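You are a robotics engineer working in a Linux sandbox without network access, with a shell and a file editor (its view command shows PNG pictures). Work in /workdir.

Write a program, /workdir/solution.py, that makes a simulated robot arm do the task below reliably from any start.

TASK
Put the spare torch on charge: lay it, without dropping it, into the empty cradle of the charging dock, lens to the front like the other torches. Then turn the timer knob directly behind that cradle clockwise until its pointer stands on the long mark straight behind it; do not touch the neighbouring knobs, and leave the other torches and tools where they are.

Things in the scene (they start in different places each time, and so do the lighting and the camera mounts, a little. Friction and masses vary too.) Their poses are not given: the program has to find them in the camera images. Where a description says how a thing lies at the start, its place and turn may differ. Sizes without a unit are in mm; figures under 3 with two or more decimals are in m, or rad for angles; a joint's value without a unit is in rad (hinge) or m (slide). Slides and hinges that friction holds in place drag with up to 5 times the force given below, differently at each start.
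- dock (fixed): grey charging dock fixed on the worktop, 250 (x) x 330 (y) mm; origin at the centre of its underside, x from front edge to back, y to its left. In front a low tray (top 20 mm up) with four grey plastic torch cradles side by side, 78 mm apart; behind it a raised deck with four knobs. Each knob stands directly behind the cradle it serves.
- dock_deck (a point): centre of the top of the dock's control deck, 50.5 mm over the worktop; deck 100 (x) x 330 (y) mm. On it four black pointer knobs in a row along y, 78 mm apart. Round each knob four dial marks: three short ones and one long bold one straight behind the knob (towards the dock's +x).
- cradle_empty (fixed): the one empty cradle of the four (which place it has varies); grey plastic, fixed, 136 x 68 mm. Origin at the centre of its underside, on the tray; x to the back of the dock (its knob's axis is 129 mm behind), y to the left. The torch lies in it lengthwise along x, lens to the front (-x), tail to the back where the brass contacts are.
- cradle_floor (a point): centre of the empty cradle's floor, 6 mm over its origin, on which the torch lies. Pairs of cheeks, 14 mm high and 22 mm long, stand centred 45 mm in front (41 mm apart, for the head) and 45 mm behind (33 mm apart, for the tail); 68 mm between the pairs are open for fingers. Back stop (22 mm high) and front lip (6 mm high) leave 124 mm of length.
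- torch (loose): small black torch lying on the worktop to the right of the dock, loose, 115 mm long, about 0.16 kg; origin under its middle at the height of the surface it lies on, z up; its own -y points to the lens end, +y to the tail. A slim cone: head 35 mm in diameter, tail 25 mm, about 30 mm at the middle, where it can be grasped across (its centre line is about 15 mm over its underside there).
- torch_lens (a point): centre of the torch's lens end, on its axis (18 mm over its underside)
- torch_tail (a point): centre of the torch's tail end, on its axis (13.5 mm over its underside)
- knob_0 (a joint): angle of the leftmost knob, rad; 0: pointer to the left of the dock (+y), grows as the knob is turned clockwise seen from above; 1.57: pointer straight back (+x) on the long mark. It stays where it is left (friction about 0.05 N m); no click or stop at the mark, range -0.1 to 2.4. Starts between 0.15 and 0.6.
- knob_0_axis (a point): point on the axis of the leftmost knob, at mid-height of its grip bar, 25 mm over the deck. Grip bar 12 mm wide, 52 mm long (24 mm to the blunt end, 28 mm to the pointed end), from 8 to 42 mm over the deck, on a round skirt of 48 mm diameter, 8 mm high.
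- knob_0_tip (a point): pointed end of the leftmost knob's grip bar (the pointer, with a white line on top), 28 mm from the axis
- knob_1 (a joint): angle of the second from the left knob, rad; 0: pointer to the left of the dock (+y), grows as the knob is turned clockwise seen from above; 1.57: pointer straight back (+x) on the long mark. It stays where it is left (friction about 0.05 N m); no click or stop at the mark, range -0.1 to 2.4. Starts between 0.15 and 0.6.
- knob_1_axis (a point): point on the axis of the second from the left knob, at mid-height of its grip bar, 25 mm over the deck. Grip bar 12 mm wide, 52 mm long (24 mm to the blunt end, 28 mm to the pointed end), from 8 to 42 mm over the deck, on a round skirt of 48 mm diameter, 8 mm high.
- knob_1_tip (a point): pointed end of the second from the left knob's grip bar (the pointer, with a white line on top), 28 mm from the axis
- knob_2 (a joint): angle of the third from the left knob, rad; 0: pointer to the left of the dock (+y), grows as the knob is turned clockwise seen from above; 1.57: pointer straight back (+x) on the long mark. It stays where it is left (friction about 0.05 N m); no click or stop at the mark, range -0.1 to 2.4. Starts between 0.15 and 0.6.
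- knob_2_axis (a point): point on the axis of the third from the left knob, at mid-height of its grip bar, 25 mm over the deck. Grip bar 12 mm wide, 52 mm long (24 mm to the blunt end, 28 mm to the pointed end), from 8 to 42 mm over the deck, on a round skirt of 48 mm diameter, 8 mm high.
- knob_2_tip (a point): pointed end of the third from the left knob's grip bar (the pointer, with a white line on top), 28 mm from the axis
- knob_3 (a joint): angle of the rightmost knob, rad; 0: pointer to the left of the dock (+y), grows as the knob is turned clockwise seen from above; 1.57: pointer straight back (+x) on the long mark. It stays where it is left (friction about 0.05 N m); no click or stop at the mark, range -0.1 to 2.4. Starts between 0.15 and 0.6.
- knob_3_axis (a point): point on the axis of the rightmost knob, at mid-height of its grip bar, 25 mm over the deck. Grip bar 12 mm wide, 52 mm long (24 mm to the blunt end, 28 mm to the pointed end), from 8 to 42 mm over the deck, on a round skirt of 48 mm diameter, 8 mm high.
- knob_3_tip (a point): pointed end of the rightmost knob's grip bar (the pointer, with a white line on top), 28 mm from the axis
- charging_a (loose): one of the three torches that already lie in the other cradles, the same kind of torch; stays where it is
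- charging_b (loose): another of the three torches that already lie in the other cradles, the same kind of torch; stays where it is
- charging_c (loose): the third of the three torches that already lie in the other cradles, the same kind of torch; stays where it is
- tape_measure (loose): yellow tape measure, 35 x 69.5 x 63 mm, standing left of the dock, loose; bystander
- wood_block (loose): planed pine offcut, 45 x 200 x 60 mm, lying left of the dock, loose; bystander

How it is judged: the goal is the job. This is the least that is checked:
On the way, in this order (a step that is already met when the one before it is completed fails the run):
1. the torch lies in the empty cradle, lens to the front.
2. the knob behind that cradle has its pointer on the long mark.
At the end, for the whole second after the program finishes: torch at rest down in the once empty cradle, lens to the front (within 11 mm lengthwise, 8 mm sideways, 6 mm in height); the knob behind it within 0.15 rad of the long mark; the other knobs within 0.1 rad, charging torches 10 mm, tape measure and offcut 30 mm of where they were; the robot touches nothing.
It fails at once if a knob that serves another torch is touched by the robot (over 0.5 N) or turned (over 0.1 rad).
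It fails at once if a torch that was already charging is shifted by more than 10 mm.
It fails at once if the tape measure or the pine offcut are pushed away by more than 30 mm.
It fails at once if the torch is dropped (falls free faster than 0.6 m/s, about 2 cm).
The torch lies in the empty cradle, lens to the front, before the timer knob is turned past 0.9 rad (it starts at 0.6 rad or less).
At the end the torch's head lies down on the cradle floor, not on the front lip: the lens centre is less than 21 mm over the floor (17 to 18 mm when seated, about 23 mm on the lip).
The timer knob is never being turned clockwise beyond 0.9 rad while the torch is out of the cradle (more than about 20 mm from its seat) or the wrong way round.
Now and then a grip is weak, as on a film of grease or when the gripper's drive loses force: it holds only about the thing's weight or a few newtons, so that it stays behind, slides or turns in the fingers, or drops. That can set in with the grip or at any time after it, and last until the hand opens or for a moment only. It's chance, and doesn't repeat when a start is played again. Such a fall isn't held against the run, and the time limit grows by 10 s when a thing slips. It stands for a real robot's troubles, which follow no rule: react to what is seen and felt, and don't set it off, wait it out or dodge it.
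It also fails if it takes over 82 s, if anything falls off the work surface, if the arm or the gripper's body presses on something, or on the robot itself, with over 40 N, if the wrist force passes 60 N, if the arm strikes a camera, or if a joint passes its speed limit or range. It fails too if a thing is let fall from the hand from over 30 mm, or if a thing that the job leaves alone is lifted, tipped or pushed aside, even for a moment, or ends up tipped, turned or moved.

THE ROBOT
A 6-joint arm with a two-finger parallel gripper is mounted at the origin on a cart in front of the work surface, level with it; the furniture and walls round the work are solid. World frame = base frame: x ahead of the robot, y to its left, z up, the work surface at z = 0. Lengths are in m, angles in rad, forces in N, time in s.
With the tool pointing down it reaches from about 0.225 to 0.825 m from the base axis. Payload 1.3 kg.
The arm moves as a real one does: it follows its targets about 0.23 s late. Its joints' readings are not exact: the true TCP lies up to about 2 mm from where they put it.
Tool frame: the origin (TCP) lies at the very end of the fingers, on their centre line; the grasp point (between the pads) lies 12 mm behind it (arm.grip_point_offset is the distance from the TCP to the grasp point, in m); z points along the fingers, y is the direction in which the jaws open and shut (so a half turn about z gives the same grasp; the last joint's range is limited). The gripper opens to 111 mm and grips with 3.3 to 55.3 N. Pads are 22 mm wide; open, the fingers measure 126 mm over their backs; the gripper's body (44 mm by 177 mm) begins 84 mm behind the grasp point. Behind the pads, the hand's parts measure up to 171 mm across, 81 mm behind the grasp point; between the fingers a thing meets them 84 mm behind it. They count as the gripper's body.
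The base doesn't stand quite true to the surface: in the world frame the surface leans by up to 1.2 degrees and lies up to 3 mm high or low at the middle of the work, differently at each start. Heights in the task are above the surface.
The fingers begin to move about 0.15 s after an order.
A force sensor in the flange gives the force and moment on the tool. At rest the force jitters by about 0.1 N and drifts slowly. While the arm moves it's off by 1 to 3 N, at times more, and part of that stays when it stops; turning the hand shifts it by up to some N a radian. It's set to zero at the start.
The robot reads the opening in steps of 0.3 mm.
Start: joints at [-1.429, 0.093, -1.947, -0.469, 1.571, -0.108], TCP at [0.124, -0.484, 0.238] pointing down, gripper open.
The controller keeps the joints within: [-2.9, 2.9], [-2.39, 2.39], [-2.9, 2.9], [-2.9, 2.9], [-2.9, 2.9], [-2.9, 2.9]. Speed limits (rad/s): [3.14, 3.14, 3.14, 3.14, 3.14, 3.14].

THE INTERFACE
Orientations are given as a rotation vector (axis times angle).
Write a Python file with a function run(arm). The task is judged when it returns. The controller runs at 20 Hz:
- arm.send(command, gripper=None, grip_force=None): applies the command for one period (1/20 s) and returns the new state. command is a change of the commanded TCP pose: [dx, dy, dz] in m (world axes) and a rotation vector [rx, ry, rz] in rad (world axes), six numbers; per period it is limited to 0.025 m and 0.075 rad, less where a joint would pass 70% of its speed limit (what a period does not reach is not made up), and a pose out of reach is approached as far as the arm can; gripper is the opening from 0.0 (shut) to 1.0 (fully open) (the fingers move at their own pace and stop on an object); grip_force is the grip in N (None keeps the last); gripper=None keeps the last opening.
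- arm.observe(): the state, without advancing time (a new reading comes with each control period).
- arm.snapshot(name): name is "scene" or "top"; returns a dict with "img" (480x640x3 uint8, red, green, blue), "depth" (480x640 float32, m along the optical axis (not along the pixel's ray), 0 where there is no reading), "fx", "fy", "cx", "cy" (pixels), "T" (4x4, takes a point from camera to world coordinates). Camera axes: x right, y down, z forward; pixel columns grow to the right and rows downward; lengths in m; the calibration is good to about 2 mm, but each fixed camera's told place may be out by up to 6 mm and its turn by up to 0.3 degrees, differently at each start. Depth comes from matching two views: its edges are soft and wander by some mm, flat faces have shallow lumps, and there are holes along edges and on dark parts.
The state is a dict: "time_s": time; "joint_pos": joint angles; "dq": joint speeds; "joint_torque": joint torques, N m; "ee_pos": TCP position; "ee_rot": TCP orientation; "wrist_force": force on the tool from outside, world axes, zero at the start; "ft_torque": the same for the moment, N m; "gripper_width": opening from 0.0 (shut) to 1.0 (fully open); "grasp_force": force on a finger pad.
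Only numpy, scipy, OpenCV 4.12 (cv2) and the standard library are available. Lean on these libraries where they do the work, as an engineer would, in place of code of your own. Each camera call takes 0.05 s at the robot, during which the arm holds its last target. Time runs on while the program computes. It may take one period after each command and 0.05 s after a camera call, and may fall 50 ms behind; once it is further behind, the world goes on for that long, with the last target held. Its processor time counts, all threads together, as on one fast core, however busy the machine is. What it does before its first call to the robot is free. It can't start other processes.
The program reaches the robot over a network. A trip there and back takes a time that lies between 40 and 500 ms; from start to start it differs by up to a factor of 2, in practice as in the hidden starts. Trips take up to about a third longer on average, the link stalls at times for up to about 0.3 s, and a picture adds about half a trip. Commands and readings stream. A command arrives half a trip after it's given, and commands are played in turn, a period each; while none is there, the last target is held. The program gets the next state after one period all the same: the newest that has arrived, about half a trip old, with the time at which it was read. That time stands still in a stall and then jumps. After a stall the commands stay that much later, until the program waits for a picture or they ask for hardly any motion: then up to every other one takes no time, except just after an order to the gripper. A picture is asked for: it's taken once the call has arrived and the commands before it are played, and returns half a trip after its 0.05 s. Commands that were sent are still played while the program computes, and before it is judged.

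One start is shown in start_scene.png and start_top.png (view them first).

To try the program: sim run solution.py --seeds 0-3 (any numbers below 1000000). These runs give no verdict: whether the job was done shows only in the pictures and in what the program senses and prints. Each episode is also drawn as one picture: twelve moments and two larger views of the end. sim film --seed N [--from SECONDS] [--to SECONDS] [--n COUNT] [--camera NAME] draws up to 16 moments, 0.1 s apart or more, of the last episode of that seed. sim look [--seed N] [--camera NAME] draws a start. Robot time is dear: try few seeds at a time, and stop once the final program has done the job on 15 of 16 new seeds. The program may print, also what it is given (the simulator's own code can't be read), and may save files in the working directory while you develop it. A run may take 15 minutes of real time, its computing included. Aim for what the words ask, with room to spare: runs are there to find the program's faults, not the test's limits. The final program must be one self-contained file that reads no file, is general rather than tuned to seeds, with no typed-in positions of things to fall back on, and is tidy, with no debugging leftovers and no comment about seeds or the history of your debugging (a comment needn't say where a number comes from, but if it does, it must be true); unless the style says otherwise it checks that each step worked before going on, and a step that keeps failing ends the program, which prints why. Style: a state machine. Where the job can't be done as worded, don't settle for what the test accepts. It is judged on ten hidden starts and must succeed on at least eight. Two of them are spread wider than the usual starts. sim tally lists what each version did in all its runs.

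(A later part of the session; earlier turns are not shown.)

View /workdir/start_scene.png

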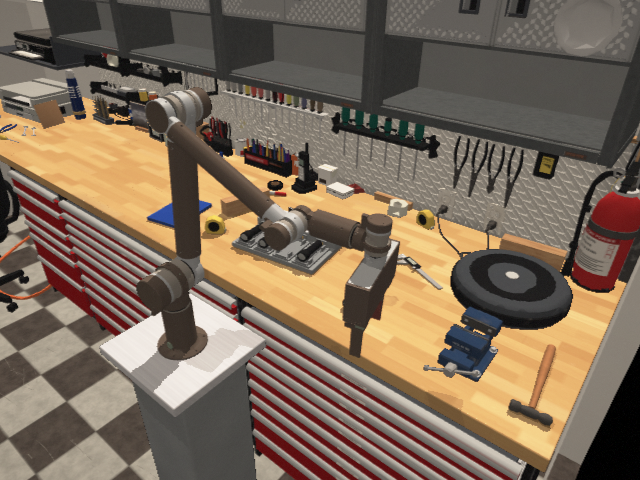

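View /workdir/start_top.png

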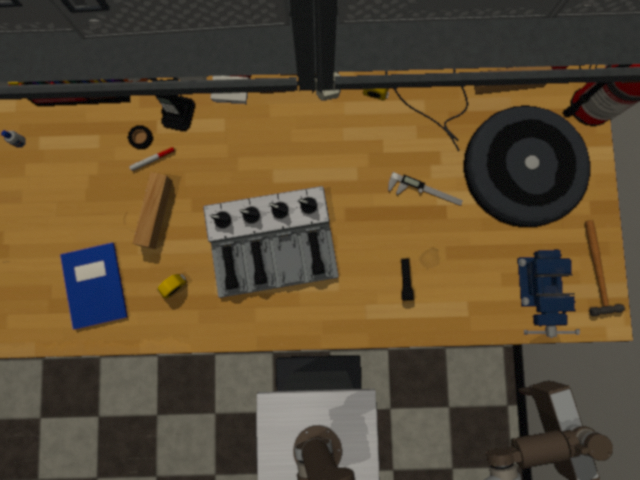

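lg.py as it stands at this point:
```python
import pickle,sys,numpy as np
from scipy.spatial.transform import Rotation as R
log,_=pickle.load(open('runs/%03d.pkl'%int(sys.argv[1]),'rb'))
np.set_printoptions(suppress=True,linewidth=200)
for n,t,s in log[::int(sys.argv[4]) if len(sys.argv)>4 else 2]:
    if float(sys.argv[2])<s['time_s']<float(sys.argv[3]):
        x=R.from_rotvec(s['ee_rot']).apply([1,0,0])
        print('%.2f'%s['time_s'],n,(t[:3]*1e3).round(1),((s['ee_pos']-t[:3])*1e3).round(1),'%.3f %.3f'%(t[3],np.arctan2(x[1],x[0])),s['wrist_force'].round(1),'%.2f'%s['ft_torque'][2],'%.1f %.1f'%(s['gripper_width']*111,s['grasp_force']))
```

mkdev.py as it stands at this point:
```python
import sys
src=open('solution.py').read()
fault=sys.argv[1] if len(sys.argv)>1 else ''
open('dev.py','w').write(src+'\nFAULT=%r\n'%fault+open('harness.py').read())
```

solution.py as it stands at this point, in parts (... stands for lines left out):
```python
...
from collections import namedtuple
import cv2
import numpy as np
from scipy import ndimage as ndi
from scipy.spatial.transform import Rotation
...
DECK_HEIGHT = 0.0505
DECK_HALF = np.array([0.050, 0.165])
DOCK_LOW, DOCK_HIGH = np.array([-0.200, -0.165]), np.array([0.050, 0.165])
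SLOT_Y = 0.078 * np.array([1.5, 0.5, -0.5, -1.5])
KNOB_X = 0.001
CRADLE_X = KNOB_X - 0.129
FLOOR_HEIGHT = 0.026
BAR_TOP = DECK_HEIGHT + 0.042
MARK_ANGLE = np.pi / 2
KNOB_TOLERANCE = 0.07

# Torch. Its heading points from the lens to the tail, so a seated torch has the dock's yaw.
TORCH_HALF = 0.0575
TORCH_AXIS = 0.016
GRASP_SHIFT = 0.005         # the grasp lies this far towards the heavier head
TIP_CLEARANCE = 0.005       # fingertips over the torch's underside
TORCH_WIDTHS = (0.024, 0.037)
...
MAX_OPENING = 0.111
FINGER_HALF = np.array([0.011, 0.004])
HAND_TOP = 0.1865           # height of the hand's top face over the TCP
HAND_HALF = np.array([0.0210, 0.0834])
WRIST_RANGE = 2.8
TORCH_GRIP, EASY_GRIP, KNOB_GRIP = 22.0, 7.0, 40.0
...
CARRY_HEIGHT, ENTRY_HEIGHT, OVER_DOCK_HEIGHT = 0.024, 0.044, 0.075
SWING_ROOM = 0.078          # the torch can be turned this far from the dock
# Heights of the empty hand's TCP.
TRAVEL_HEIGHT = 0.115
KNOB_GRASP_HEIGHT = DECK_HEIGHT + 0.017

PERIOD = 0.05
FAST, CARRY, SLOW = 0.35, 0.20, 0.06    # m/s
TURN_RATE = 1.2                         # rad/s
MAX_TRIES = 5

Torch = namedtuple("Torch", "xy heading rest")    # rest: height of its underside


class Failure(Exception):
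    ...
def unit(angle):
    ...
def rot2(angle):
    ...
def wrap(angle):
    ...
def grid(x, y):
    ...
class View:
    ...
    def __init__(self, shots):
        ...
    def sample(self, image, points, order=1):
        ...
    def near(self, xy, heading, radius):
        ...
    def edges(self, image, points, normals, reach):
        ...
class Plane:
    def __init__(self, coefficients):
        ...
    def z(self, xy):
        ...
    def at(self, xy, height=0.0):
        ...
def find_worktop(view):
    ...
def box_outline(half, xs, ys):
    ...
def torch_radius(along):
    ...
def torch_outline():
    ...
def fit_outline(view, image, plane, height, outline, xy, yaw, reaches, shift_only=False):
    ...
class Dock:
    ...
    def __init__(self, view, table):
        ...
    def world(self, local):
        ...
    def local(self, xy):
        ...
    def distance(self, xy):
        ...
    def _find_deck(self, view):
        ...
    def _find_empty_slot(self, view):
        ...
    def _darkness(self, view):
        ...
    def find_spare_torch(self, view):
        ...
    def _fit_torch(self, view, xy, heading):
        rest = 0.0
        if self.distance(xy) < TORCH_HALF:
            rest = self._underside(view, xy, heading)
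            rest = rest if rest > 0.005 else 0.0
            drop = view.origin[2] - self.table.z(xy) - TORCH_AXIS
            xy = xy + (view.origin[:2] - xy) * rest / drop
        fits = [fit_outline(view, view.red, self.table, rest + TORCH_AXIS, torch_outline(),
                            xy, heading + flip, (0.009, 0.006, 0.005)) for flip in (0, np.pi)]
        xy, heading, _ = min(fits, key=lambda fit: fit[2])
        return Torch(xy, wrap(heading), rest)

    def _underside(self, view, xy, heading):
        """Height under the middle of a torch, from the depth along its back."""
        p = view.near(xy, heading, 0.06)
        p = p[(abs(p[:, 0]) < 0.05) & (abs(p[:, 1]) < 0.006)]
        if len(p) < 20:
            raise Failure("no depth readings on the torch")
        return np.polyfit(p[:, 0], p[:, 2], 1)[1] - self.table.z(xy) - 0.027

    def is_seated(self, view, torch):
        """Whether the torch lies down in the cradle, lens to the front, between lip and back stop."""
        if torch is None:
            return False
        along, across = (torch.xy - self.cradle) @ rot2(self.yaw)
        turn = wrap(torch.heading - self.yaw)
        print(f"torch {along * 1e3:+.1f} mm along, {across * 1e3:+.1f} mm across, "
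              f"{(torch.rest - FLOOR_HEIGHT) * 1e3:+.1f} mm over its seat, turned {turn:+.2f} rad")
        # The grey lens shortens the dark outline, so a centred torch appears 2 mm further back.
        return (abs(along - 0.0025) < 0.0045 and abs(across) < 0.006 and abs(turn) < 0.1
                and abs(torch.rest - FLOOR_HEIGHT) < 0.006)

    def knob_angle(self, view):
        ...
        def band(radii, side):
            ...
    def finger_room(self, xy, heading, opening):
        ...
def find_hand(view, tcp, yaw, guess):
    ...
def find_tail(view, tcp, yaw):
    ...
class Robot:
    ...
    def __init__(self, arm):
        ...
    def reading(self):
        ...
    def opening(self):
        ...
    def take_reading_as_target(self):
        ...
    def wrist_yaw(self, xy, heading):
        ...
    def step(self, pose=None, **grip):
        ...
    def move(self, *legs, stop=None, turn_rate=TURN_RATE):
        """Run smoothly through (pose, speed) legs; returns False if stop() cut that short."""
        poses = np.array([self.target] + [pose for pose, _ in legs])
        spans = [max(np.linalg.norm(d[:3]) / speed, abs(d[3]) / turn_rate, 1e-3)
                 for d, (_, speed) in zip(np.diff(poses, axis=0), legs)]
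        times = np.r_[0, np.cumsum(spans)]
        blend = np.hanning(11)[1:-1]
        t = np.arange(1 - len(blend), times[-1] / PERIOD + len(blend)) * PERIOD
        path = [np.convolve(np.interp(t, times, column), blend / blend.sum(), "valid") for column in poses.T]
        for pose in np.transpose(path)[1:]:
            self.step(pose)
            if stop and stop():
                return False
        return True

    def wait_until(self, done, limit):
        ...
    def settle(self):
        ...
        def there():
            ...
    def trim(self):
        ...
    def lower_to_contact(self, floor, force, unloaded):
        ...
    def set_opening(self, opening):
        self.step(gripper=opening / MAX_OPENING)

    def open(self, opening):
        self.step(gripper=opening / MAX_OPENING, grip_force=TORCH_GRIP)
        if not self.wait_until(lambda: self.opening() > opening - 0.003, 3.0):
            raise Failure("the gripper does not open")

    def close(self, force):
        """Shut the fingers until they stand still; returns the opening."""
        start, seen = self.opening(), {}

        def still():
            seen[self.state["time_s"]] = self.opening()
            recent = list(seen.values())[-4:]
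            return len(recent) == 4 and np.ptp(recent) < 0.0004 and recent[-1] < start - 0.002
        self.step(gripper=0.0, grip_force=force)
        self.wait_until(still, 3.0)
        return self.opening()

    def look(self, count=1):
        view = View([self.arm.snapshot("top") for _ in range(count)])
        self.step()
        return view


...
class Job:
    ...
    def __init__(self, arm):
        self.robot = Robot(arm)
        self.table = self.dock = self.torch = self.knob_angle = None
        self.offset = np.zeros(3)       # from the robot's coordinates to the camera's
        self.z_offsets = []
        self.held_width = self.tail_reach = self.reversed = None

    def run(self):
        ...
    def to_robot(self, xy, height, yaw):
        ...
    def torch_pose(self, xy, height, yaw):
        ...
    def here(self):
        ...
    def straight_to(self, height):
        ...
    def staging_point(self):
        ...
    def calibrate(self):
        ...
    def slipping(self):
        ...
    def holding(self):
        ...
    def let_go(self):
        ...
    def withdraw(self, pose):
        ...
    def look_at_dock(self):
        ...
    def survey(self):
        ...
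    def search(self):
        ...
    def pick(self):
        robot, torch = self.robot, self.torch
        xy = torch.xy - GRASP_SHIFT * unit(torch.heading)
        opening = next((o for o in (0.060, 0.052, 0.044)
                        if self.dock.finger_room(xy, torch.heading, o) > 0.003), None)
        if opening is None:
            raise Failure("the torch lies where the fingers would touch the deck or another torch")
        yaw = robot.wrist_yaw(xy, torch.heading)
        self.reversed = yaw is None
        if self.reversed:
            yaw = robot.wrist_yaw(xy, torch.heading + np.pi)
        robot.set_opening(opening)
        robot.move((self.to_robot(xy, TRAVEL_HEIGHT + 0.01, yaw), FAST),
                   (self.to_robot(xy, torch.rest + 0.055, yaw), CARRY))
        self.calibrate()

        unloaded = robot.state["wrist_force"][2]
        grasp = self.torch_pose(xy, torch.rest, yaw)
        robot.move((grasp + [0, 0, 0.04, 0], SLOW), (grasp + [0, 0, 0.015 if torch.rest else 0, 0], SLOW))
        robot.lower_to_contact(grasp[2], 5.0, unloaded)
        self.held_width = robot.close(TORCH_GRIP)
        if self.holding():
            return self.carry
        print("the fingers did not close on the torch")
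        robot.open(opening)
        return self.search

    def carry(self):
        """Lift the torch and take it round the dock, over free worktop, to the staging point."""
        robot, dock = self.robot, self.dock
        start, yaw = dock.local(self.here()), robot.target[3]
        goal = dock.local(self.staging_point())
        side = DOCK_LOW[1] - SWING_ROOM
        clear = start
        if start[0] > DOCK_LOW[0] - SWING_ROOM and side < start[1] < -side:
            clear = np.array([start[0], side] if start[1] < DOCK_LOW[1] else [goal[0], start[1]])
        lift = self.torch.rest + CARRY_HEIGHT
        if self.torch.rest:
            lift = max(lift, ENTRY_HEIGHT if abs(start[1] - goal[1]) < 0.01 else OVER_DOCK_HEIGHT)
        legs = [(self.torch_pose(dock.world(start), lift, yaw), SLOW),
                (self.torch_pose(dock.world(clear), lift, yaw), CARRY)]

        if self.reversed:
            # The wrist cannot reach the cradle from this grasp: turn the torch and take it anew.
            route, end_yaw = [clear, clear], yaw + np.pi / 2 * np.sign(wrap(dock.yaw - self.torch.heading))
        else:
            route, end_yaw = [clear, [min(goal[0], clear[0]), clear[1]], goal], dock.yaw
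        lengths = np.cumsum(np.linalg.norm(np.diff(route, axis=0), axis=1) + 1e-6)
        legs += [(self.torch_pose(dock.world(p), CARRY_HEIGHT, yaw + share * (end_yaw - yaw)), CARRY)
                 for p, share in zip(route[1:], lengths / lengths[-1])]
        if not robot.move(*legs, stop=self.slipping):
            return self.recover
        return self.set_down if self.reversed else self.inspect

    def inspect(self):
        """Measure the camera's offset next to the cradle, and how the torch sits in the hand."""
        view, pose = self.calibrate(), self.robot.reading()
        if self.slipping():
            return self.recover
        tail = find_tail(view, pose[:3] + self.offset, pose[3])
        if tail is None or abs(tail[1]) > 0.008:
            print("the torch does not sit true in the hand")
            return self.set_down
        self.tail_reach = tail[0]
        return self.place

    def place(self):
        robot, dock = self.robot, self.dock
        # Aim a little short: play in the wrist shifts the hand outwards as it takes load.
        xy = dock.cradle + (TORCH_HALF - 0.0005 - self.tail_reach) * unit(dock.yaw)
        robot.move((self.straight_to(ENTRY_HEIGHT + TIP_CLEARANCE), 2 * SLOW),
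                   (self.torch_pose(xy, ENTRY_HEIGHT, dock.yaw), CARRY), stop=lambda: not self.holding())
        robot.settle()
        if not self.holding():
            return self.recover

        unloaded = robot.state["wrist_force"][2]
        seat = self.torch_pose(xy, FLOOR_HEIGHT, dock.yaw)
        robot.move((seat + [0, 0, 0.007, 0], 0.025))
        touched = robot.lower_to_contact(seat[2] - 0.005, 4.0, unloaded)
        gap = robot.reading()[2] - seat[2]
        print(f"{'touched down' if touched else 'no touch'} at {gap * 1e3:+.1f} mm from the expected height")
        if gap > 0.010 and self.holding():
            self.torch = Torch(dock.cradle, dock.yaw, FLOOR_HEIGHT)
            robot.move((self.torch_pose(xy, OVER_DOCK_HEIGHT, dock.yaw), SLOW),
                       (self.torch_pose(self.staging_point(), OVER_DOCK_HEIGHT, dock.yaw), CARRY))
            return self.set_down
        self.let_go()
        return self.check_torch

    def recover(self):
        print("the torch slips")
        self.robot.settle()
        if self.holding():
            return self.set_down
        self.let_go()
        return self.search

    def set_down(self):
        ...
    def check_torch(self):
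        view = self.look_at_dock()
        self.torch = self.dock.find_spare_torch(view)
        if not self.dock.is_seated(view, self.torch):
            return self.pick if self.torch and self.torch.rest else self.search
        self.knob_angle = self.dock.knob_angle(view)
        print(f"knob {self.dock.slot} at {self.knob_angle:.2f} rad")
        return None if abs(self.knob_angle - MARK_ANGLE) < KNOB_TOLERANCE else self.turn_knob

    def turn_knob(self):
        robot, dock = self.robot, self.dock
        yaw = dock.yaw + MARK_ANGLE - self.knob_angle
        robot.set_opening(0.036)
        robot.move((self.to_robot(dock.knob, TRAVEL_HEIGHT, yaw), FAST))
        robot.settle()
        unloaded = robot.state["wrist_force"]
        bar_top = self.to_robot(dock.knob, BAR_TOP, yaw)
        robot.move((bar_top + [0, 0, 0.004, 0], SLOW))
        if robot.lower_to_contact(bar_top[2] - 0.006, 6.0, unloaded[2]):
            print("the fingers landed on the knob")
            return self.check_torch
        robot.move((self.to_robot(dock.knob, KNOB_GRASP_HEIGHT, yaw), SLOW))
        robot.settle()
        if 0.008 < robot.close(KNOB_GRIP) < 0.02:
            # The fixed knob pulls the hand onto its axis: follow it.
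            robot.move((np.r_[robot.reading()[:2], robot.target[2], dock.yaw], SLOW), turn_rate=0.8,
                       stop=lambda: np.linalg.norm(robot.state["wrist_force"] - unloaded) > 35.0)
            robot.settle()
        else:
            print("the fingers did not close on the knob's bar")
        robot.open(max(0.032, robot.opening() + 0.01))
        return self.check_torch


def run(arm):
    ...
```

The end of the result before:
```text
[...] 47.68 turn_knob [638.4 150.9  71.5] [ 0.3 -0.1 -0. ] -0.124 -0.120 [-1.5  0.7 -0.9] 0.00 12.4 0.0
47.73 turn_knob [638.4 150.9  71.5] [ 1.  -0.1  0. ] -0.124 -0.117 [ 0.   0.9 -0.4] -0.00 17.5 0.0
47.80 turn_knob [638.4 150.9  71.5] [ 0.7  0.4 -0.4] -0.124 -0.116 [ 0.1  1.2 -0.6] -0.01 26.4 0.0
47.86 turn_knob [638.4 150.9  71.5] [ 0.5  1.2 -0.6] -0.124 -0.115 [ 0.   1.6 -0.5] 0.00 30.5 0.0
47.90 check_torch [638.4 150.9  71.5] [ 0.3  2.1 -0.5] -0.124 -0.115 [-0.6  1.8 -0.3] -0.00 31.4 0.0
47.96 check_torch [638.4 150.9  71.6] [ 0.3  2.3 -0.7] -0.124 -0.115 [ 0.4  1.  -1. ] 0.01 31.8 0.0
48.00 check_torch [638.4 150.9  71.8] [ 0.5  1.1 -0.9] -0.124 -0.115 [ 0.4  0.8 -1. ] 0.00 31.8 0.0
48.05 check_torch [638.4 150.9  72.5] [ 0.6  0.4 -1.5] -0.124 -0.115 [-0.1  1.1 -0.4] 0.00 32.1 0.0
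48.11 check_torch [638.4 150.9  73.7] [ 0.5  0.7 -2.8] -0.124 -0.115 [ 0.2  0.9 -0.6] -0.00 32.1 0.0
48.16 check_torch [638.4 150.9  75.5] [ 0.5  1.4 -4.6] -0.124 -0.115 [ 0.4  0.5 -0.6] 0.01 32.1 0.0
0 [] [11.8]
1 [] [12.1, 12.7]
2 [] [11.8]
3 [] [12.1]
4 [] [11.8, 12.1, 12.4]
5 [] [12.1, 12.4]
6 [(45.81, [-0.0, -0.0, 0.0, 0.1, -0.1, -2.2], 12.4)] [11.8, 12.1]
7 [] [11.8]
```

```bash
cd /workdir; python3 - <<'E'
s=open('solution.py').read()
def rep(a,b):
    global s
    assert s.count(a)==1,a
    s=s.replace(a,b)
rep("KNOB_TOLERANCE = 0.07\n","""BAR_WIDTHS = (0.010, 0.0133)    # openings at which the pads lie flat on the knob's bar
SEEN_ANGLE_ERROR = 0.18         # the camera only confirms what the fingers felt
""")
a=s.index("    def close(self, force):"); b=s.index("    def look(self")
s=s[:a]+'''    def close(self, force, speed):
        """Shut the fingers gently, then grip; returns whether the grip came up to force."""
        start, seen = self.opening(), {}
        for opening in np.arange(start, 0, -speed * PERIOD):
            self.step(gripper=opening / MAX_OPENING, grip_force=force)
            seen[self.state["time_s"]] = self.opening()
            recent = list(seen.values())[-4:]
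            if len(recent) == 4 and np.ptp(recent) < 0.0004 and recent[-1] < start - 0.002:
                break
        self.step(gripper=0.0)
        firm = self.wait_until(lambda: self.state["grasp_force"] > 0.8 * force, 1.5)
        for _ in range(3):
            self.step()
        return firm

'''+s[b:]
rep("""        self.held_width = robot.close(TORCH_GRIP)
        if self.holding():
            return self.carry
        print("the fingers did not close on the torch")
        robot.open(opening)
        return self.search
""","""        return self.grip

    def grip(self):
        opening = self.robot.opening()
        firm = self.robot.close(TORCH_GRIP, 0.04)
        self.held_width, held = self.robot.opening(), self.holding()
        if held and firm:
            return self.carry
        print("the grip is weak" if held else "the fingers did not close on the torch")
        self.robot.open(opening)
        return self.grip if held else self.search
""")
rep("        self.held_width = self.tail_reach = self.reversed = None\n","        self.held_width = self.tail_reach = self.reversed = None\n        self.felt_on_mark = False\n")
rep("""        return None if abs(self.knob_angle - MARK_ANGLE) < KNOB_TOLERANCE else self.turn_knob
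""","""        if self.felt_on_mark and abs(self.knob_angle - MARK_ANGLE) < SEEN_ANGLE_ERROR:
            return None
        return self.turn_knob
""")
rep('print(f"knob {self.dock.slot} at','print(f"knob {self.dock.slot} seen at')
rep("""        robot.set_opening(0.036)
""","""        self.felt_on_mark = False
        robot.set_opening(0.036)
""")
a=s.index("        if 0.008 < robot.close"); b=s.index("        robot.open(max(0.032")
s=s[:a]+'''        if robot.close(KNOB_GRIP, 0.022) and BAR_WIDTHS[0] < robot.opening() < 0.02:
            # The knob has pulled the hand onto its axis: turn it there.
            robot.move((np.r_[robot.reading()[:2], robot.target[2], dock.yaw], SLOW), turn_rate=0.8,
                       stop=lambda: np.linalg.norm(robot.state["wrist_force"] - unloaded) > 30.0)
            robot.settle()
            self.felt_on_mark = (BAR_WIDTHS[0] < robot.opening() < BAR_WIDTHS[1]
                                 and abs(robot.reading()[3] - dock.yaw) < 0.03)
        if not self.felt_on_mark:
            print("the fingers did not bring the bar to the mark")
'''+s[b:]
open('solution.py','w').write(s)
E
cat > go.sh <<'E'
python3 mkdev.py $2; sim run dev.py --seeds $1 | grep -v -E " s  (survey|inspect)|printed|drawn"
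E
sh go.sh 2 carry,45,drop; sh go.sh 3 place,27,drop;  sh go.sh 10 turn_knob,165,weak
```

```text
seed 2: ran (56.04 s, 0.18 s of it while the program computed)
  peaks (forces smoothed over 0.04 s; joint_speed as a share of its limit): {'wrist_N': 7.61, 'joint_speed': 0.63}
      0.7 s  pick
       [hand] [3.8 1.9 3.2]
      8.9 s  grip
     10.5 s  carry
       [fault] carry,45,drop
     13.1 s  recover
    the torch slips
     14.9 s  search
    torch -173.2 mm along, -448.3 mm across, -26.0 mm over its seat, turned -1.83 rad
     18.7 s  pick
       [hand] [4.1 2.1 3.6]
     23.8 s  grip
     25.5 s  carry
       [hand] [4.5 1.  4.2]
       [tail] [62.6  1.5]
     29.8 s  place
    touched down at -0.6 mm from the expected height
     36.0 s  check_torch
    torch +3.7 mm along, +1.4 mm across, +0.8 mm over its seat, turned -0.02 rad
    knob 1 seen at 0.26 rad
     39.2 s  turn_knob
     51.1 s  check_torch
    torch +3.9 mm along, +1.6 mm across, -0.9 mm over its seat, turned -0.02 rad
    knob 1 seen at 1.65 rad
    DONE
       [run 8] {'survey': 1.3, 'pick': 3.5, 'grip': 1.9, 'carry': 4.6, 'recover': 2.2, 'search': 3.4, 'inspect': 3.6, 'place': 7.5, 'check_torch': 3.2, 'turn_knob': 6.8}
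1 run
seed 3: ran (78.98 s, 0.27 s of it while the program computed)
  peaks (forces smoothed over 0.04 s; joint_speed as a share of its limit): {'wrist_N': 15.94, 'joint_speed': 0.37}
      0.4 s  pick
       [hand] [ 1.3 -4.8 -1.2]
      8.9 s  grip
     10.3 s  carry
       [hand] [ 0.8 -4.1 -0.6]
       [tail] [61.9  0.7]
     15.4 s  place
       [fault] place,27,drop
    touched down at +13.8 mm from the expected height
     20.4 s  set_down
     24.9 s  search
    torch -2.1 mm along, +0.1 mm across, -0.9 mm over its seat, turned +0.01 rad
     29.5 s  pick
       [hand] [ 0.2 -3.8 -1.6]
     35.6 s  grip
     37.1 s  carry
       [hand] [ 0.4 -4.3 -0.1]
       [tail] [61.4 13.2]
    the torch does not sit true in the hand
     40.1 s  set_down
     42.6 s  search
    torch -174.2 mm along, -4.3 mm across, -26.0 mm over its seat, turned +0.00 rad
     47.1 s  pick
       [hand] [ 0.2 -4.1 -1.2]
     51.8 s  grip
     53.2 s  carry
       [hand] [ 0.2 -4.4 -0.8]
       [tail] [61.3  4.6]
     55.0 s  place
    touched down at -0.0 mm from the expected height
     60.2 s  check_torch
    torch +4.5 mm along, +0.8 mm across, -1.1 mm over its seat, turned -0.00 rad
    knob 2 seen at 0.54 rad
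     63.2 s  turn_knob
     74.2 s  check_torch
    torch +4.6 mm along, +0.8 mm across, -1.6 mm over its seat, turned -0.00 rad
    knob 2 seen at 1.65 rad
    DONE
       [run 9] {'survey': 1.1, 'pick': 3.9, 'grip': 2.3, 'carry': 5.1, 'inspect': 4.5, 'place': 15.4, 'set_down': 10.7, 'search': 4.6, 'check_torch': 2.8, 'turn_knob': 5.5}
1 run
seed 10: ran (50.24 s, 0.33 s of it while the program computed)
  peaks (forces smoothed over 0.04 s; joint_speed as a share of its limit): {'wrist_N': 9.49, 'joint_speed': 0.37}
      0.6 s  pick
       [hand] [-0.   2.9 -1.9]
      8.6 s  grip
     10.1 s  carry
       [hand] [-0.3  2.3 -0.4]
       [tail] [62.  1.]
     13.9 s  place
    touched down at -0.3 mm from the expected height
     18.9 s  check_torch
    torch +3.4 mm along, +1.8 mm across, -0.8 mm over its seat, turned -0.03 rad
    knob 2 seen at 0.49 rad
     22.1 s  turn_knob
       [fault] turn_knob,165,weak
    the fingers did not bring the bar to the mark
     33.0 s  check_torch
    torch +3.4 mm along, +1.8 mm across, -0.4 mm over its seat, turned -0.03 rad
    knob 2 seen at 1.53 rad
     36.4 s  turn_knob
     45.2 s  check_torch
    torch +3.3 mm along, +1.8 mm across, -0.3 mm over its seat, turned -0.03 rad
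    knob 2 seen at 1.53 rad
    DONE
       [run 10] {'survey': 0.5, 'pick': 3.1, 'grip': 2.2, 'carry': 4.1, 'inspect': 3.0, 'place': 8.9, 'check_torch': 4.3, 'turn_knob': 11.4}
1 run
```

```bash
cd /workdir; python3 lg.py 9 16.5 25 3; echo; python3 lg.py 9 34.5 40 2; python3 - <<'E'
import pickle,numpy as np
np.set_printoptions(suppress=True,linewidth=200)
log,_=pickle.load(open('runs/008.pkl','rb'))
print([(m,round(s['time_s'],2),s['dq'].round(1).tolist()) for m,t,s in log if abs(s['dq']).max()>1.7])
E
sim film --seed 3 --from 16 --to 42 --n 16 --camera scene
```

```text
16.60 place [517.   28.5  46.8] [-62.9  -1.3  -1.9] 0.025 0.028 [-2.   0.5 -3. ] -0.00 30.8 22.0
16.77 place [526.9  28.7  47. ] [-40.6  -0.8  -1.6] 0.025 0.028 [-1.3 -0.1 -2.9] -0.00 30.8 22.0
16.92 place [527.6  28.7  47. ] [-18.7  -0.4  -1.1] 0.025 0.028 [-1.2  1.3 -2.6] 0.01 30.8 22.0
17.06 place [527.6  28.7  47. ] [-6.6 -0.1 -0. ] 0.025 0.028 [-0.6  0.5 -0.6] -0.01 38.4 0.0
17.22 place [527.6  28.7  47. ] [-2.5  0.2 -0.6] 0.025 0.027 [-0.7  0.4 -0.8] 0.00 40.0 0.0
17.37 place [527.6  28.7  47. ] [-1.2  0.3 -0.9] 0.025 0.027 [-1.3  0.2 -1. ] 0.01 39.4 0.0
17.52 place [527.6  28.7  47. ] [-0.9 -0.  -1.1] 0.025 0.027 [-1.6  0.3 -1.1] -0.00 27.3 21.3
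17.67 place [527.6  28.7  47. ] [-0.7 -0.  -1.1] 0.025 0.028 [-1.5  0.  -0.9] -0.00 27.3 21.3
17.82 place [527.6  28.7  46.6] [-0.7 -0.  -0.7] 0.025 0.027 [-1.6  0.3 -0.7] 0.01 27.3 21.2
17.98 place [527.6  28.7  44.4] [-0.6 -0.   1.5] 0.025 0.027 [-1.5  0.5 -0.4] -0.01 27.3 21.3
18.12 place [527.6  28.7  40.7] [-0.1 -0.   5. ] 0.025 0.027 [-2.5 -0.   2.7] -0.01 27.3 21.8
18.27 place [527.6  28.7  37.5] [ 1.9 -0.1  8.1] 0.025 0.027 [-2.9 -0.1  8.3] -0.01 27.3 22.4
18.43 place [527.6  28.7  36.1] [3.6 0.5 6.8] 0.025 0.033 [ 1.7 -0.6  1.2] -0.01 27.3 21.7
18.56 place [527.6  28.7  42.3] [5.  0.4 0.5] 0.025 0.034 [-4.7 -0.1 12.7] -0.00 27.3 22.9
18.72 place [527.6  28.7  43.3] [ 6.1  0.4 -0.5] 0.025 0.034 [-5.1  0.3 14.5] 0.01 27.3 23.1
18.86 place [527.6  28.7  48.6] [ 6.1  0.4 -5.8] 0.025 0.034 [-0.4  0.5 10.6] 0.01 27.3 22.8
19.00 place [527.6  28.7  57.3] [  4.5   0.4 -14.5] 0.025 0.034 [ 0.7 -0.2  6. ] -0.01 27.3 22.2
19.17 place [527.6  28.7  66.3] [  2.7   0.5 -20.9] 0.025 0.037 [ 6.1 -0.1 -2.7] -0.02 27.0 20.5
19.32 place [523.9  28.6  74.1] [  4.8  -2.6 -21.6] 0.025 0.037 [ 3.4 -0.5 -1.1] 0.00 19.7 17.6
19.48 place [505.6  28.2  77.3] [ 19.   -3.8 -17.7] 0.025 0.026 [-1.6 -0.5 -2.4] -0.00 6.0 0.0
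19.62 place [476.6  27.4  77.1] [45.7  0.6 -5.7] 0.025 0.027 [-0.3 -0.1 -0.8] -0.01 0.3 0.0
19.77 place [446.6  26.7  76.5] [57.   2.5 -2.5] 0.025 0.028 [ 0.1 -1.  -0.7] -0.01 0.3 0.0
19.91 place [416.6  26.   76. ] [63.   4.3 -0.7] 0.025 0.032 [-1.8  0.3 -1.1] -0.01 0.3 0.0
20.05 place [386.8  25.2  75.4] [65.8  5.5 -0. ] 0.025 0.035 [-1.2  0.2 -1.4] -0.01 0.3 0.0
20.23 place [363.4  24.6  75. ] [54.8  5.2  0.1] 0.025 0.035 [-1.5  0.9 -1.6] -0.00 0.3 0.0
20.37 place [355.7  24.4  74.9] [35.3  4.6 -0.1] 0.025 0.035 [-1.4  0.6 -1.7] 0.02 0.3 0.0
20.52 set_down [355.4  24.4  74.9] [13.1  4.  -0.4] 0.025 0.035 [-1.3 -0.3 -0.9] -0.00 0.3 0.0
20.67 set_down [355.4  24.4  74.9] [ 4.1  2.7 -0.5] 0.025 0.033 [-1.4 -0.5 -1.1] 0.01 0.3 0.0
20.81 set_down [355.4  24.4  74.9] [ 1.   1.5 -0.8] 0.025 0.030 [-1.  -0.  -1.5] -0.01 0.3 0.0
20.96 set_down [355.4  24.4  74.9] [-0.   0.7 -0.9] 0.025 0.028 [-0.7  0.2 -1.2] 0.00 0.3 0.0
21.09 set_down [355.4  24.4  74.9] [-0.3  0.4 -1. ] 0.025 0.027 [-0.9 -0.2 -1.5] -0.00 0.3 0.0
21.27 set_down [355.4  24.4  73.9] [-0.5  0.2 -0.1] 0.025 0.027 [-0.9  0.3 -1.6] 0.00 0.3 0.0
21.41 set_down [355.4  24.4  68.6] [-0.4  0.2  5.3] 0.025 0.027 [-0.7 -0.1 -1.3] 0.01 0.3 0.0
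21.57 set_down [355.4  24.4  59.9] [ 0.7  0.2 14.5] 0.025 0.027 [-1.3  0.1 -0.7] -0.02 0.3 0.0
21.72 set_down [355.4  24.4  50.9] [ 0.4  0.3 18.1] 0.025 0.027 [-0.6 -0.1  0.3] -0.01 0.3 0.0
21.87 set_down [355.4  24.4  41.9] [-0.   0.3 18.4] 0.025 0.027 [-0.6 -0.1 -1. ] -0.00 0.3 0.0
22.02 set_down [355.4  24.4  32.9] [-0.   0.3 18. ] 0.025 0.027 [-0.9  0.2 -1.6] 0.01 0.3 0.0
22.17 set_down [355.4  24.4  23.9] [ 0.   0.3 18.5] 0.025 0.027 [-1.2 -0.6 -1.7] -0.00 0.3 0.0
22.32 set_down [355.4  24.4  15.9] [ 0.1  0.2 17.1] 0.025 0.027 [-1.6  0.8 -0.7] -0.00 0.3 0.0
22.47 set_down [355.4  24.4  12.2] [ 0.1  0.3 12.4] 0.025 0.027 [-1.7  0.  -0.6] -0.01 0.3 0.0
22.62 set_down [355.4  24.4  11.9] [-0.1  0.3  4.8] 0.025 0.027 [-1.  -0.2 -1.3] 0.01 0.3 0.0
22.77 set_down [355.4  24.4  11.4] [-0.3  0.3  1.4] 0.025 0.027 [-0.5  0.3 -1.2] -0.00 0.6 0.0
22.93 set_down [355.4  24.4   9.9] [-0.3  0.2  1.5] 0.025 0.027 [-0.6  0.2 -0.7] -0.01 0.6 0.0
23.07 set_down [355.4  24.4   8.4] [-0.4  0.2  2. ] 0.025 0.027 [-0.3  0.4 -1.1] -0.00 0.6 0.0
23.22 set_down [355.4  24.4   6.9] [-0.4  0.2  2.1] 0.025 0.027 [-0.4  0.4 -1. ] 0.00 0.6 0.0
23.37 set_down [355.4  24.4   5.4] [-0.5  0.3  2.1] 0.025 0.027 [-0.4 -0.2 -0.8] -0.01 0.6 0.0
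23.52 set_down [355.4  24.4   3.9] [-0.5  0.3  2.1] 0.025 0.027 [-0.8  0.  -1.3] -0.01 0.6 0.0
23.65 set_down [355.4  24.4   2.4] [-0.5  0.3  2.3] 0.025 0.027 [-0.5  0.3 -1.1] -0.00 0.6 0.0
23.82 set_down [355.4  24.4   0.9] [-0.5  0.3  2.1] 0.025 0.027 [-1.1  0.4 -0.7] 0.01 0.6 0.0
23.95 set_down [355.4  24.4  -0.6] [-0.5  0.3  2.3] 0.025 0.027 [-1.4  0.5 -0.5] 0.01 0.6 0.0
24.12 set_down [355.4  24.4  -2.1] [-0.5  0.3  2.1] 0.025 0.027 [-1.   0.5 -0.9] 0.00 0.6 0.0
24.26 set_down [355.4  24.4  -2.1] [-0.5  0.2  0.8] 0.025 0.027 [-1.4  0.4 -0.9] 0.01 0.6 0.0
24.43 set_down [355.4  24.4  -2.1] [-0.5  0.3 -0.5] 0.025 0.027 [-1.5  0.4 -0.8] -0.00 0.3 0.0
24.57 set_down [355.4  24.4  -2.1] [-0.5  0.3 -0.9] 0.025 0.027 [-1.3  0.4 -0.9] -0.01 0.6 0.0
24.73 set_down [355.4  24.4  -2.1] [-0.5  0.3 -1. ] 0.025 0.027 [-1.4  0.3 -1. ] -0.01 20.3 0.0
24.87 set_down [355.4  24.4  -2.1] [-0.5  0.3 -1. ] 0.025 0.027 [-1.3  0.4 -1. ] 0.00 41.6 0.0

34.58 pick [525.9  28.5  36.9] [-0.6  0.5  2.3] 0.032 0.033 [-0.7  0.1 -1.3] 0.01 60.0 0.0
34.68 pick [525.9  28.5  35.9] [-0.6  0.5  2.2] 0.032 0.033 [-1.   0.1 -1.3] -0.00 60.0 0.0
34.78 pick [525.9  28.5  34.9] [-0.6  0.5  2.3] 0.032 0.033 [-0.8  0.2 -1.3] 0.01 60.0 0.0
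34.87 pick [525.9  28.5  33.9] [-0.6  0.5  2.6] 0.032 0.033 [-0.9 -0.1 -1.2] -0.02 60.0 0.0
34.97 pick [525.9  28.5  33. ] [-0.6  0.5  2.5] 0.032 0.033 [-0.7  0.  -1.1] 0.00 60.0 0.0
35.08 pick [525.9  28.5  32. ] [-0.6  0.5  2.4] 0.032 0.033 [-1.3  0.1 -1.3] -0.01 60.0 0.0
35.17 pick [525.9  28.5  31. ] [-0.6  0.5  2.4] 0.032 0.033 [-1.1  0.  -1.1] 0.01 60.0 0.0
35.27 pick [525.9  28.5  30.2] [-0.6  0.5  2.3] 0.032 0.033 [-1.3  0.  -1.3] -0.00 60.0 0.0
35.38 pick [525.9  28.5  29.2] [-0.6  0.2  2.3] 0.032 0.032 [-1.2 -0.  -0.6] -0.00 60.0 0.0
35.48 pick [525.9  28.5  28.2] [-0.5 -0.   2.4] 0.032 0.032 [-1.1 -0.2 -0.4] 0.01 60.0 0.0
35.58 pick [525.9  28.5  28.2] [-0.5 -0.1  1.4] 0.032 0.032 [-1.1  0.2 -0.7] -0.00 60.0 0.0
35.67 grip [525.9  28.5  28.2] [-0.5 -0.1  0.5] 0.032 0.032 [-0.7 -0.2 -0.6] -0.00 60.0 0.0
35.78 grip [525.9  28.5  28.2] [-0.6 -0.1 -0.2] 0.032 0.032 [-0.8 -0.4 -0.5] -0.00 60.0 0.0
35.87 grip [525.9  28.5  28.2] [-0.5 -0.1 -0.4] 0.032 0.032 [-0.5 -0.3 -0.6] -0.01 60.0 0.0
35.97 grip [525.9  28.5  28.2] [-0.5 -0.1 -0.5] 0.032 0.032 [-0.9 -0.3 -0.9] -0.00 60.0 0.0
36.06 grip [525.9  28.5  28.2] [-0.5 -0.1 -0.6] 0.032 0.032 [-0.6 -0.2 -0.6] -0.00 57.2 0.0
36.17 grip [525.9  28.5  28.2] [-0.5 -0.1 -0.6] 0.032 0.032 [-0.6 -0.1 -0.7] 0.00 52.7 0.0
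36.27 grip [525.9  28.5  28.2] [-0.5 -0.1 -0.6] 0.032 0.032 [-0.6 -0.  -0.6] -0.01 48.9 0.0
36.36 grip [525.9  28.5  28.2] [-0.5 -0.1 -0.6] 0.032 0.032 [-0.9 -0.1 -0.8] -0.01 45.4 0.0
36.48 grip [525.9  28.5  28.2] [-0.5 -0.1 -0.6] 0.032 0.032 [-0.9 -0.  -0.7] 0.00 40.3 0.0
36.58 grip [525.9  28.5  28.2] [-0.6 -0.1 -0.7] 0.032 0.032 [-0.9 -0.1 -0.5] -0.01 36.2 0.0
36.67 grip [525.9  28.5  28.2] [-0.6 -0.1 -0.7] 0.032 0.032 [-1.  -0.2 -0.6] -0.01 33.0 0.0
36.77 grip [525.9  28.5  28.2] [-0.6 -0.1 -0.6] 0.032 0.032 [-1.1 -0.1 -0.7] -0.01 30.8 22.0
36.88 grip [525.9  28.5  28.2] [-0.4  0.1 -0.6] 0.032 0.032 [-0.  -0.1 -1.2] -0.00 30.5 22.0
36.98 grip [525.9  28.5  28.2] [ 0.1  0.3 -0.3] 0.032 0.032 [ 1.3  0.3 -1.8] -0.01 30.5 22.0
37.08 grip [525.9  28.5  28.2] [ 0.1  0.3 -0.3] 0.032 0.032 [ 1.1  0.4 -1.6] -0.01 30.5 22.0
37.17 carry [525.9  28.5  28.2] [ 0.1  0.3 -0.3] 0.032 0.032 [ 1.3  0.4 -1.7] 0.00 30.5 22.0
37.27 carry [525.9  28.5  28.5] [ 0.1  0.3 -0.6] 0.032 0.032 [ 1.4  0.2 -1.6] -0.01 30.5 22.0
37.37 carry [525.9  28.5  30.4] [ 0.1  0.3 -2.5] 0.032 0.032 [ 1.4  0.2 -1.5] -0.00 30.5 22.0
37.48 carry [525.9  28.5  34.5] [ 0.1  0.3 -6.6] 0.032 0.032 [ 1.4  0.2 -1.5] -0.00 30.5 22.0
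37.58 carry [525.9  28.5  40.2] [  0.1   0.3 -12.3] 0.032 0.032 [ 1.5  0.3 -1.6] -0.01 30.5 22.0
37.67 carry [524.9  28.4  45.9] [  0.8   0.3 -17.9] 0.032 0.032 [ 4.4  0.1 -1.2] -0.01 30.5 22.1
37.77 carry [518.7  28.3  49.9] [  4.8   0.6 -19.8] 0.032 0.032 [ 2.   0.4 -2. ] -0.00 30.8 22.1
37.88 carry [504.9  27.9  51.5] [ 17.1   0.9 -16.6] 0.032 0.030 [-0.1  0.3 -3.2] -0.02 30.8 22.0
37.98 carry [486.   27.5  51.5] [35.5  0.8 -9.9] 0.032 0.029 [-0.4  0.7 -3.4] 0.00 30.8 22.0
38.08 carry [466.   27.   51.1] [49.6  1.7 -4.1] 0.032 0.031 [ 0.8 -0.  -2.2] 0.01 30.8 22.0
38.18 carry [446.   26.5  50.8] [54.6  2.2 -2.3] 0.032 0.032 [-0.5 -0.3 -3. ] -0.01 30.8 22.0
38.28 carry [426.   26.   50.4] [58.3  2.2 -1. ] 0.032 0.032 [-1.1 -0.4 -1.6] -0.02 30.8 22.0
38.38 carry [406.   25.5  50.1] [61.3  2.3 -0.5] 0.032 0.032 [-0.9  1.1 -3. ] -0.00 30.8 22.0
38.48 carry [386.2  25.   49.5] [60.2  2.2  0. ] 0.032 0.032 [-0.4  0.5 -2.5] 0.01 30.8 22.0
38.58 carry [369.3  24.6  46.2] [59.2  2.1  3.1] 0.031 0.032 [ 0.   0.2 -2.5] 0.00 30.8 22.0
38.67 carry [359.2  24.3  38.1] [49.5  1.9 11. ] 0.030 0.032 [-0.8 -0.8 -2.8] -0.01 30.8 22.0
38.77 carry [356.1  24.2  29.2] [34.   1.5 18.6] 0.028 0.032 [-2.9  0.3 -2.2] 0.01 30.8 22.0
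38.88 carry [355.9  24.2  24.7] [18.7  1.1 19.4] 0.026 0.032 [-2.6 -0.2 -3.5] -0.00 30.8 22.0
38.98 inspect [355.9  24.2  24.1] [10.3  0.5 15.9] 0.025 0.030 [-1.4 -0.2 -1.7] -0.01 30.8 22.0
39.08 inspect [355.9  24.2  24.1] [4.6 0.3 9.8] 0.025 0.029 [-0.7  0.3 -2.1] -0.00 30.8 22.0
39.17 inspect [355.9  24.2  24.1] [2.7 0.2 6.2] 0.025 0.028 [-0.9 -0.6 -2.1] -0.01 30.8 22.0
39.28 inspect [355.9  24.2  24.1] [1.3 0.1 3.1] 0.025 0.027 [-0.5  0.4 -2.8] -0.01 30.8 22.0
39.38 inspect [355.9  24.2  24.1] [0.5 0.1 1.5] 0.025 0.027 [-1.   0.8 -2.4] 0.01 30.8 22.0
39.47 inspect [355.9  24.2  24.1] [0.1 0.1 0.5] 0.025 0.026 [-0.9  0.4 -2.9] -0.00 30.8 22.0
39.57 inspect [355.9  24.2  24.1] [-0.2  0.  -0.1] 0.025 0.026 [-0.9  0.2 -2.1] 0.01 30.8 22.0
39.68 inspect [355.9  24.2  24.1] [-0.4  0.  -0.4] 0.025 0.026 [-1.2  0.2 -1.7] 0.00 30.8 22.0
39.77 inspect [355.9  24.2  24.1] [-0.5  0.  -0.6] 0.025 0.026 [-1.  -0.1 -1.9] -0.02 30.8 22.0
[('pick', 1.68, [0.6, 0.2, -0.0, -0.1, 0.0, 1.7]), ('pick', 1.73, [0.6, 0.2, 0.0, -0.1, 0.1, 1.8]), ('pick', 1.76, [0.6, 0.2, -0.0, -0.1, 0.1, 1.8]), ('pick', 1.82, [0.6, 0.2, -0.0, -0.1, -0.0, 1.8]), ('pick', 1.85, [0.6, 0.2, 0.0, -0.1, -0.0, 1.8]), ('pick', 1.96, [0.6, 0.3, 0.2, -0.1, -0.0, 1.7]), ('pick', 2.02, [0.6, 0.3, 0.2, -0.1, -0.0, 1.7]), ('pick', 2.08, [0.6, 0.3, 0.2, -0.1, -0.0, 1.8]), ('pick', 2.11, [0.6, 0.3, 0.2, -0.0, -0.0, 1.7]), ('pick', 2.17, [0.6, 0.4, 0.3, -0.0, -0.0, 1.7]), ('pick', 2.23, [0.5, 0.4, 0.3, -0.0, 0.0, 1.7]), ('pick', 2.27, [0.5, 0.4, 0.3, -0.0, -0.0, 1.7]), ('pick', 2.33, [0.5, 0.4, 0.4, -0.0, 0.0, 1.7]), ('pick', 2.37, [0.5, 0.4, 0.4, 0.0, -0.0, 1.7]), ('search', 16.56, [-0.8, -0.2, 0.1, 0.3, -0.0, -1.8]), ('search', 16.62, [-0.9, -0.1, 0.2, 0.3, -0.0, -1.9]), ('search', 16.68, [-0.9, -0.0, 0.2, 0.3, -0.0, -1.9]), ('search', 16.72, [-0.9, -0.0, 0.2, 0.2, -0.0, -2.0]), ('search', 16.77, [-0.9, -0.0, 0.3, 0.2, -0.0, -2.0]), ('search', 16.79, [-0.9, -0.0, 0.3, 0.2, 0.0, -2.0]), ('search', 16.79, [-0.9, -0.0, 0.3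, 0.2, 0.0, -2.0]), ('search', 16.79, [-0.9, -0.0, 0.3, 0.2, 0.0, -2.0]), ('search', 16.98, [-0.7, 0.2, 0.4, 0.2, -0.0, -1.7])]
picture: /workdir/pics/part_0_3.png
```

```bash
cd /workdir; python3 - <<'E'
s=open('solution.py').read()
def rep(a,b):
    global s
    assert s.count(a)==1,a
    s=s.replace(a,b)
a=s.index("    def carry(self):"); b=s.index("    def inspect(self):")
s=s[:a]+'''    def carry(self):
        """Lift the torch and take it round the dock, over free worktop, to the staging point."""
        robot, dock = self.robot, self.dock
        start, goal, yaw = dock.local(self.here()), dock.local(self.staging_point()), robot.target[3]
        front, side = DOCK_LOW - SWING_ROOM
        lift = self.torch.rest + CARRY_HEIGHT
        if self.torch.rest and abs(start[1] - goal[1]) > 0.01:
            lift = max(lift, OVER_DOCK_HEIGHT)
        moves = [[(self.torch_pose(dock.world(start), lift, yaw), SLOW)]]

        route = [start]
        if start[0] > front + 0.005 and abs(start[1]) < -side:
            route = [[start[0], side] if start[1] < DOCK_LOW[1] else [goal[0], start[1]]]
            moves.append([(self.torch_pose(dock.world(route[0]), lift, yaw), CARRY)])
        if self.reversed:
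            # The wrist cannot reach the cradle from this grasp: turn the torch and take it anew.
            route.append(route[0])
            end_yaw = yaw + np.pi / 2 * np.sign(wrap(dock.yaw - self.torch.heading))
        else:
            route += [[front, np.copysign(side, start[1])], goal] if route[0][0] > front + 0.005 else [goal]
            end_yaw = dock.yaw
        lengths = np.cumsum(np.linalg.norm(np.diff(route, axis=0), axis=1) + 1e-6)
        moves.append([(self.torch_pose(dock.world(p), CARRY_HEIGHT, yaw + share * (end_yaw - yaw)), CARRY)
                      for p, share in zip(route[1:], lengths / lengths[-1])])

        if not all(robot.move(*legs, stop=self.slipping) for legs in moves):
            return self.recover
        return self.set_down if self.reversed else self.inspect

'''+s[b:]
a=s.index("        robot.move((self.straight_to(ENTRY_HEIGHT"); b=s.index("    def recover(self):")
s=s[:a]+'''        if not robot.move((self.straight_to(ENTRY_HEIGHT + TIP_CLEARANCE), 2 * SLOW), stop=self.slipping):
            return self.recover
        robot.move((self.torch_pose(xy, ENTRY_HEIGHT, dock.yaw), CARRY), stop=lambda: not self.holding())
        robot.settle()
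        if not self.holding():
            return self.recover

        seat = self.torch_pose(xy, FLOOR_HEIGHT, dock.yaw)[2]
        touched = robot.lower_to_contact(seat - 0.005, 4.0, robot.state["wrist_force"][2])
        print(f"{'touch' if touched else 'no touch'} at {(robot.reading()[2] - seat) * 1e3:+.1f} mm over the seat")
        self.let_go()
        return self.check_torch

'''+s[b:]
rep("""        return (abs(along - 0.0025) < 0.0045 and""","""        return (abs(along - 0.002) < 0.005 and""")
rep("so a centred torch appears 2 mm further back","so the torch appears a little further back")
rep("""        spans = [max(np.linalg.norm(d[:3]) / speed, abs(d[3]) / turn_rate, 1e-3)
                 for d, (_, speed) in zip(np.diff(poses, axis=0), legs)]
""","""        wrist = np.diff(poses[:, 3] - np.arctan2(poses[:, 1], poses[:, 0]))
        spans = [max(np.linalg.norm(d[:3]) / speed, abs(d[3]) / turn_rate, abs(w) / WRIST_RATE, 1e-3)
                 for d, w, (_, speed) in zip(np.diff(poses, axis=0), wrist, legs)]
""")
rep("TURN_RATE = 1.2                         # rad/s","TURN_RATE, WRIST_RATE = 1.3, 1.6        # rad/s, of the hand and of the last joint")
rep("""        rest = 0.0
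        if self.distance(xy) < TORCH_HALF:
            rest = self._underside(view, xy, heading)
            rest = rest if rest > 0.005 else 0.0
            drop = view.origin[2] - self.table.z(xy) - TORCH_AXIS
            xy = xy + (view.origin[:2] - xy) * rest / drop
""","""        rest = self._underside(view, xy, heading)
        if rest is None or rest < -0.012:       # flat: a shadow or a stain
            return None
        if rest < 0.005 or self.distance(xy) > TORCH_HALF:
            rest = 0.0
        xy = xy + (view.origin[:2] - xy) * rest / view.origin[2]
""")
rep("""            raise Failure("no depth readings on the torch")""","""            return None""")
open('solution.py','w').write(s)
h=open('harness.py').read()
h=h.replace("_run=run","_run=run\nif FAULT=='rev': WRIST_RANGE=2.4; FAULT=''")
open('harness.py','w').write(h)
E
sh go.sh 5 rev; sh go.sh 11 place,24,drop;  sh go.sh 12 place,17,drop
```

```text
seed 5: ran (38.38 s, 0.25 s of it while the program computed)
  peaks (forces smoothed over 0.04 s; joint_speed as a share of its limit): {'wrist_N': 11.23, 'joint_speed': 0.53}
      0.8 s  pick
       [hand] [-1.4  1.8 -2.5]
      6.7 s  grip
      8.3 s  carry
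       [hand] [-1.2  1.5 -3.9]
       [tail] [64.   2.8]
     12.8 s  place
    touch at -0.6 mm over the seat
     18.7 s  check_torch
    torch +3.9 mm along, +0.1 mm across, +1.2 mm over its seat, turned +0.02 rad
    knob 3 seen at 0.59 rad
     22.2 s  turn_knob
     33.0 s  check_torch
    torch +4.1 mm along, +0.1 mm across, +0.1 mm over its seat, turned +0.02 rad
    knob 3 seen at 1.54 rad
    DONE
       [run 11] {'survey': 0.2, 'pick': 4.4, 'grip': 3.3, 'carry': 5.1, 'inspect': 3.2, 'place': 12.1, 'check_torch': 3.9, 'turn_knob': 8.0}
1 run
seed 11: ran (73.18 s, 0.35 s of it while the program computed)
  peaks (forces smoothed over 0.04 s; joint_speed as a share of its limit): {'wrist_N': 17.62, 'joint_speed': 0.53}
      0.5 s  pick
       [hand] [-6.5 -1.3 -4.5]
      7.1 s  grip
      8.6 s  carry
       [hand] [-7.6 -0.6 -3.9]
       [tail] [60.9  0. ]
     13.7 s  place
       [fault] place,24,drop
     16.2 s  recover
    the torch slips
     16.9 s  search
    torch -99.3 mm along, +0.9 mm across, -6.0 mm over its seat, turned -0.00 rad
     20.9 s  pick
       [hand] [-7.1 -0.8 -3.3]
     27.7 s  grip
     29.3 s  carry
       [hand] [-7.5 -0.8 -3.4]
       [tail] [60.9 17.8]
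    the torch does not sit true in the hand
     32.4 s  set_down
     34.5 s  search
    torch -147.2 mm along, -0.0 mm across, -26.0 mm over its seat, turned -0.03 rad
     38.5 s  pick
       [hand] [-7.2 -0.6 -3.3]
     43.6 s  grip
     45.2 s  carry
       [hand] [-7.5 -0.8 -4.2]
       [tail] [57.9  0.7]
     47.5 s  place
    touch at +0.4 mm over the seat
     53.5 s  check_torch
    torch +4.1 mm along, -0.1 mm across, +1.0 mm over its seat, turned -0.00 rad
    knob 2 seen at 0.24 rad
     56.9 s  turn_knob
     68.4 s  check_torch
    torch +4.3 mm along, -0.1 mm across, +1.0 mm over its seat, turned -0.00 rad
    knob 2 seen at 1.57 rad
    DONE
       [run 12] {'survey': 0.5, 'pick': 3.8, 'grip': 2.5, 'carry': 3.2, 'inspect': 2.6, 'place': 9.8, 'recover': 1.6, 'search': 4.2, 'set_down': 17.4, 'check_torch': 3.3, 'turn_knob': 7.6}
1 run
seed 12: ran (70.78 s, 0.38 s of it while the program computed)
  peaks (forces smoothed over 0.04 s; joint_speed as a share of its limit): {'wrist_N': 9.3, 'joint_speed': 0.53}
      0.5 s  pick
       [hand] [-1.6  4.6 -3.9]
      5.9 s  grip
      7.4 s  carry
      9.8 s  set_down
     13.7 s  search
    torch -91.4 mm along, -336.7 mm across, -26.0 mm over its seat, turned +1.17 rad
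     18.0 s  pick
       [hand] [-1.1  4.1 -4.7]
     23.0 s  grip
     24.4 s  carry
       [hand] [ 0.4  3.8 -4.3]
       [tail] [60.2  1.2]
     29.7 s  place
       [fault] place,17,drop
     31.9 s  recover
    the torch slips
     32.6 s  search
    torch -158.3 mm along, +3.5 mm across, -26.0 mm over its seat, turned -0.01 rad
     36.3 s  pick
       [hand] [-0.1  4.6 -4.9]
     41.7 s  grip
     43.2 s  carry
       [hand] [-0.1  4.6 -4.4]
       [tail] [61.8  1.5]
     45.3 s  place
    touch at -0.5 mm over the seat
     51.6 s  check_torch
    torch +3.0 mm along, +0.8 mm across, +0.0 mm over its seat, turned -0.02 rad
    knob 3 seen at 0.35 rad
     54.6 s  turn_knob
     65.9 s  check_torch
    torch +3.4 mm along, +0.8 mm across, +0.1 mm over its seat, turned -0.02 rad
    knob 3 seen at 1.55 rad
    DONE
       [run 13] {'survey': 0.4, 'pick': 4.3, 'grip': 1.8, 'carry': 4.0, 'set_down': 10.1, 'search': 3.1, 'inspect': 2.8, 'place': 8.6, 'recover': 1.3, 'check_torch': 3.1, 'turn_knob': 5.6}
1 run
```

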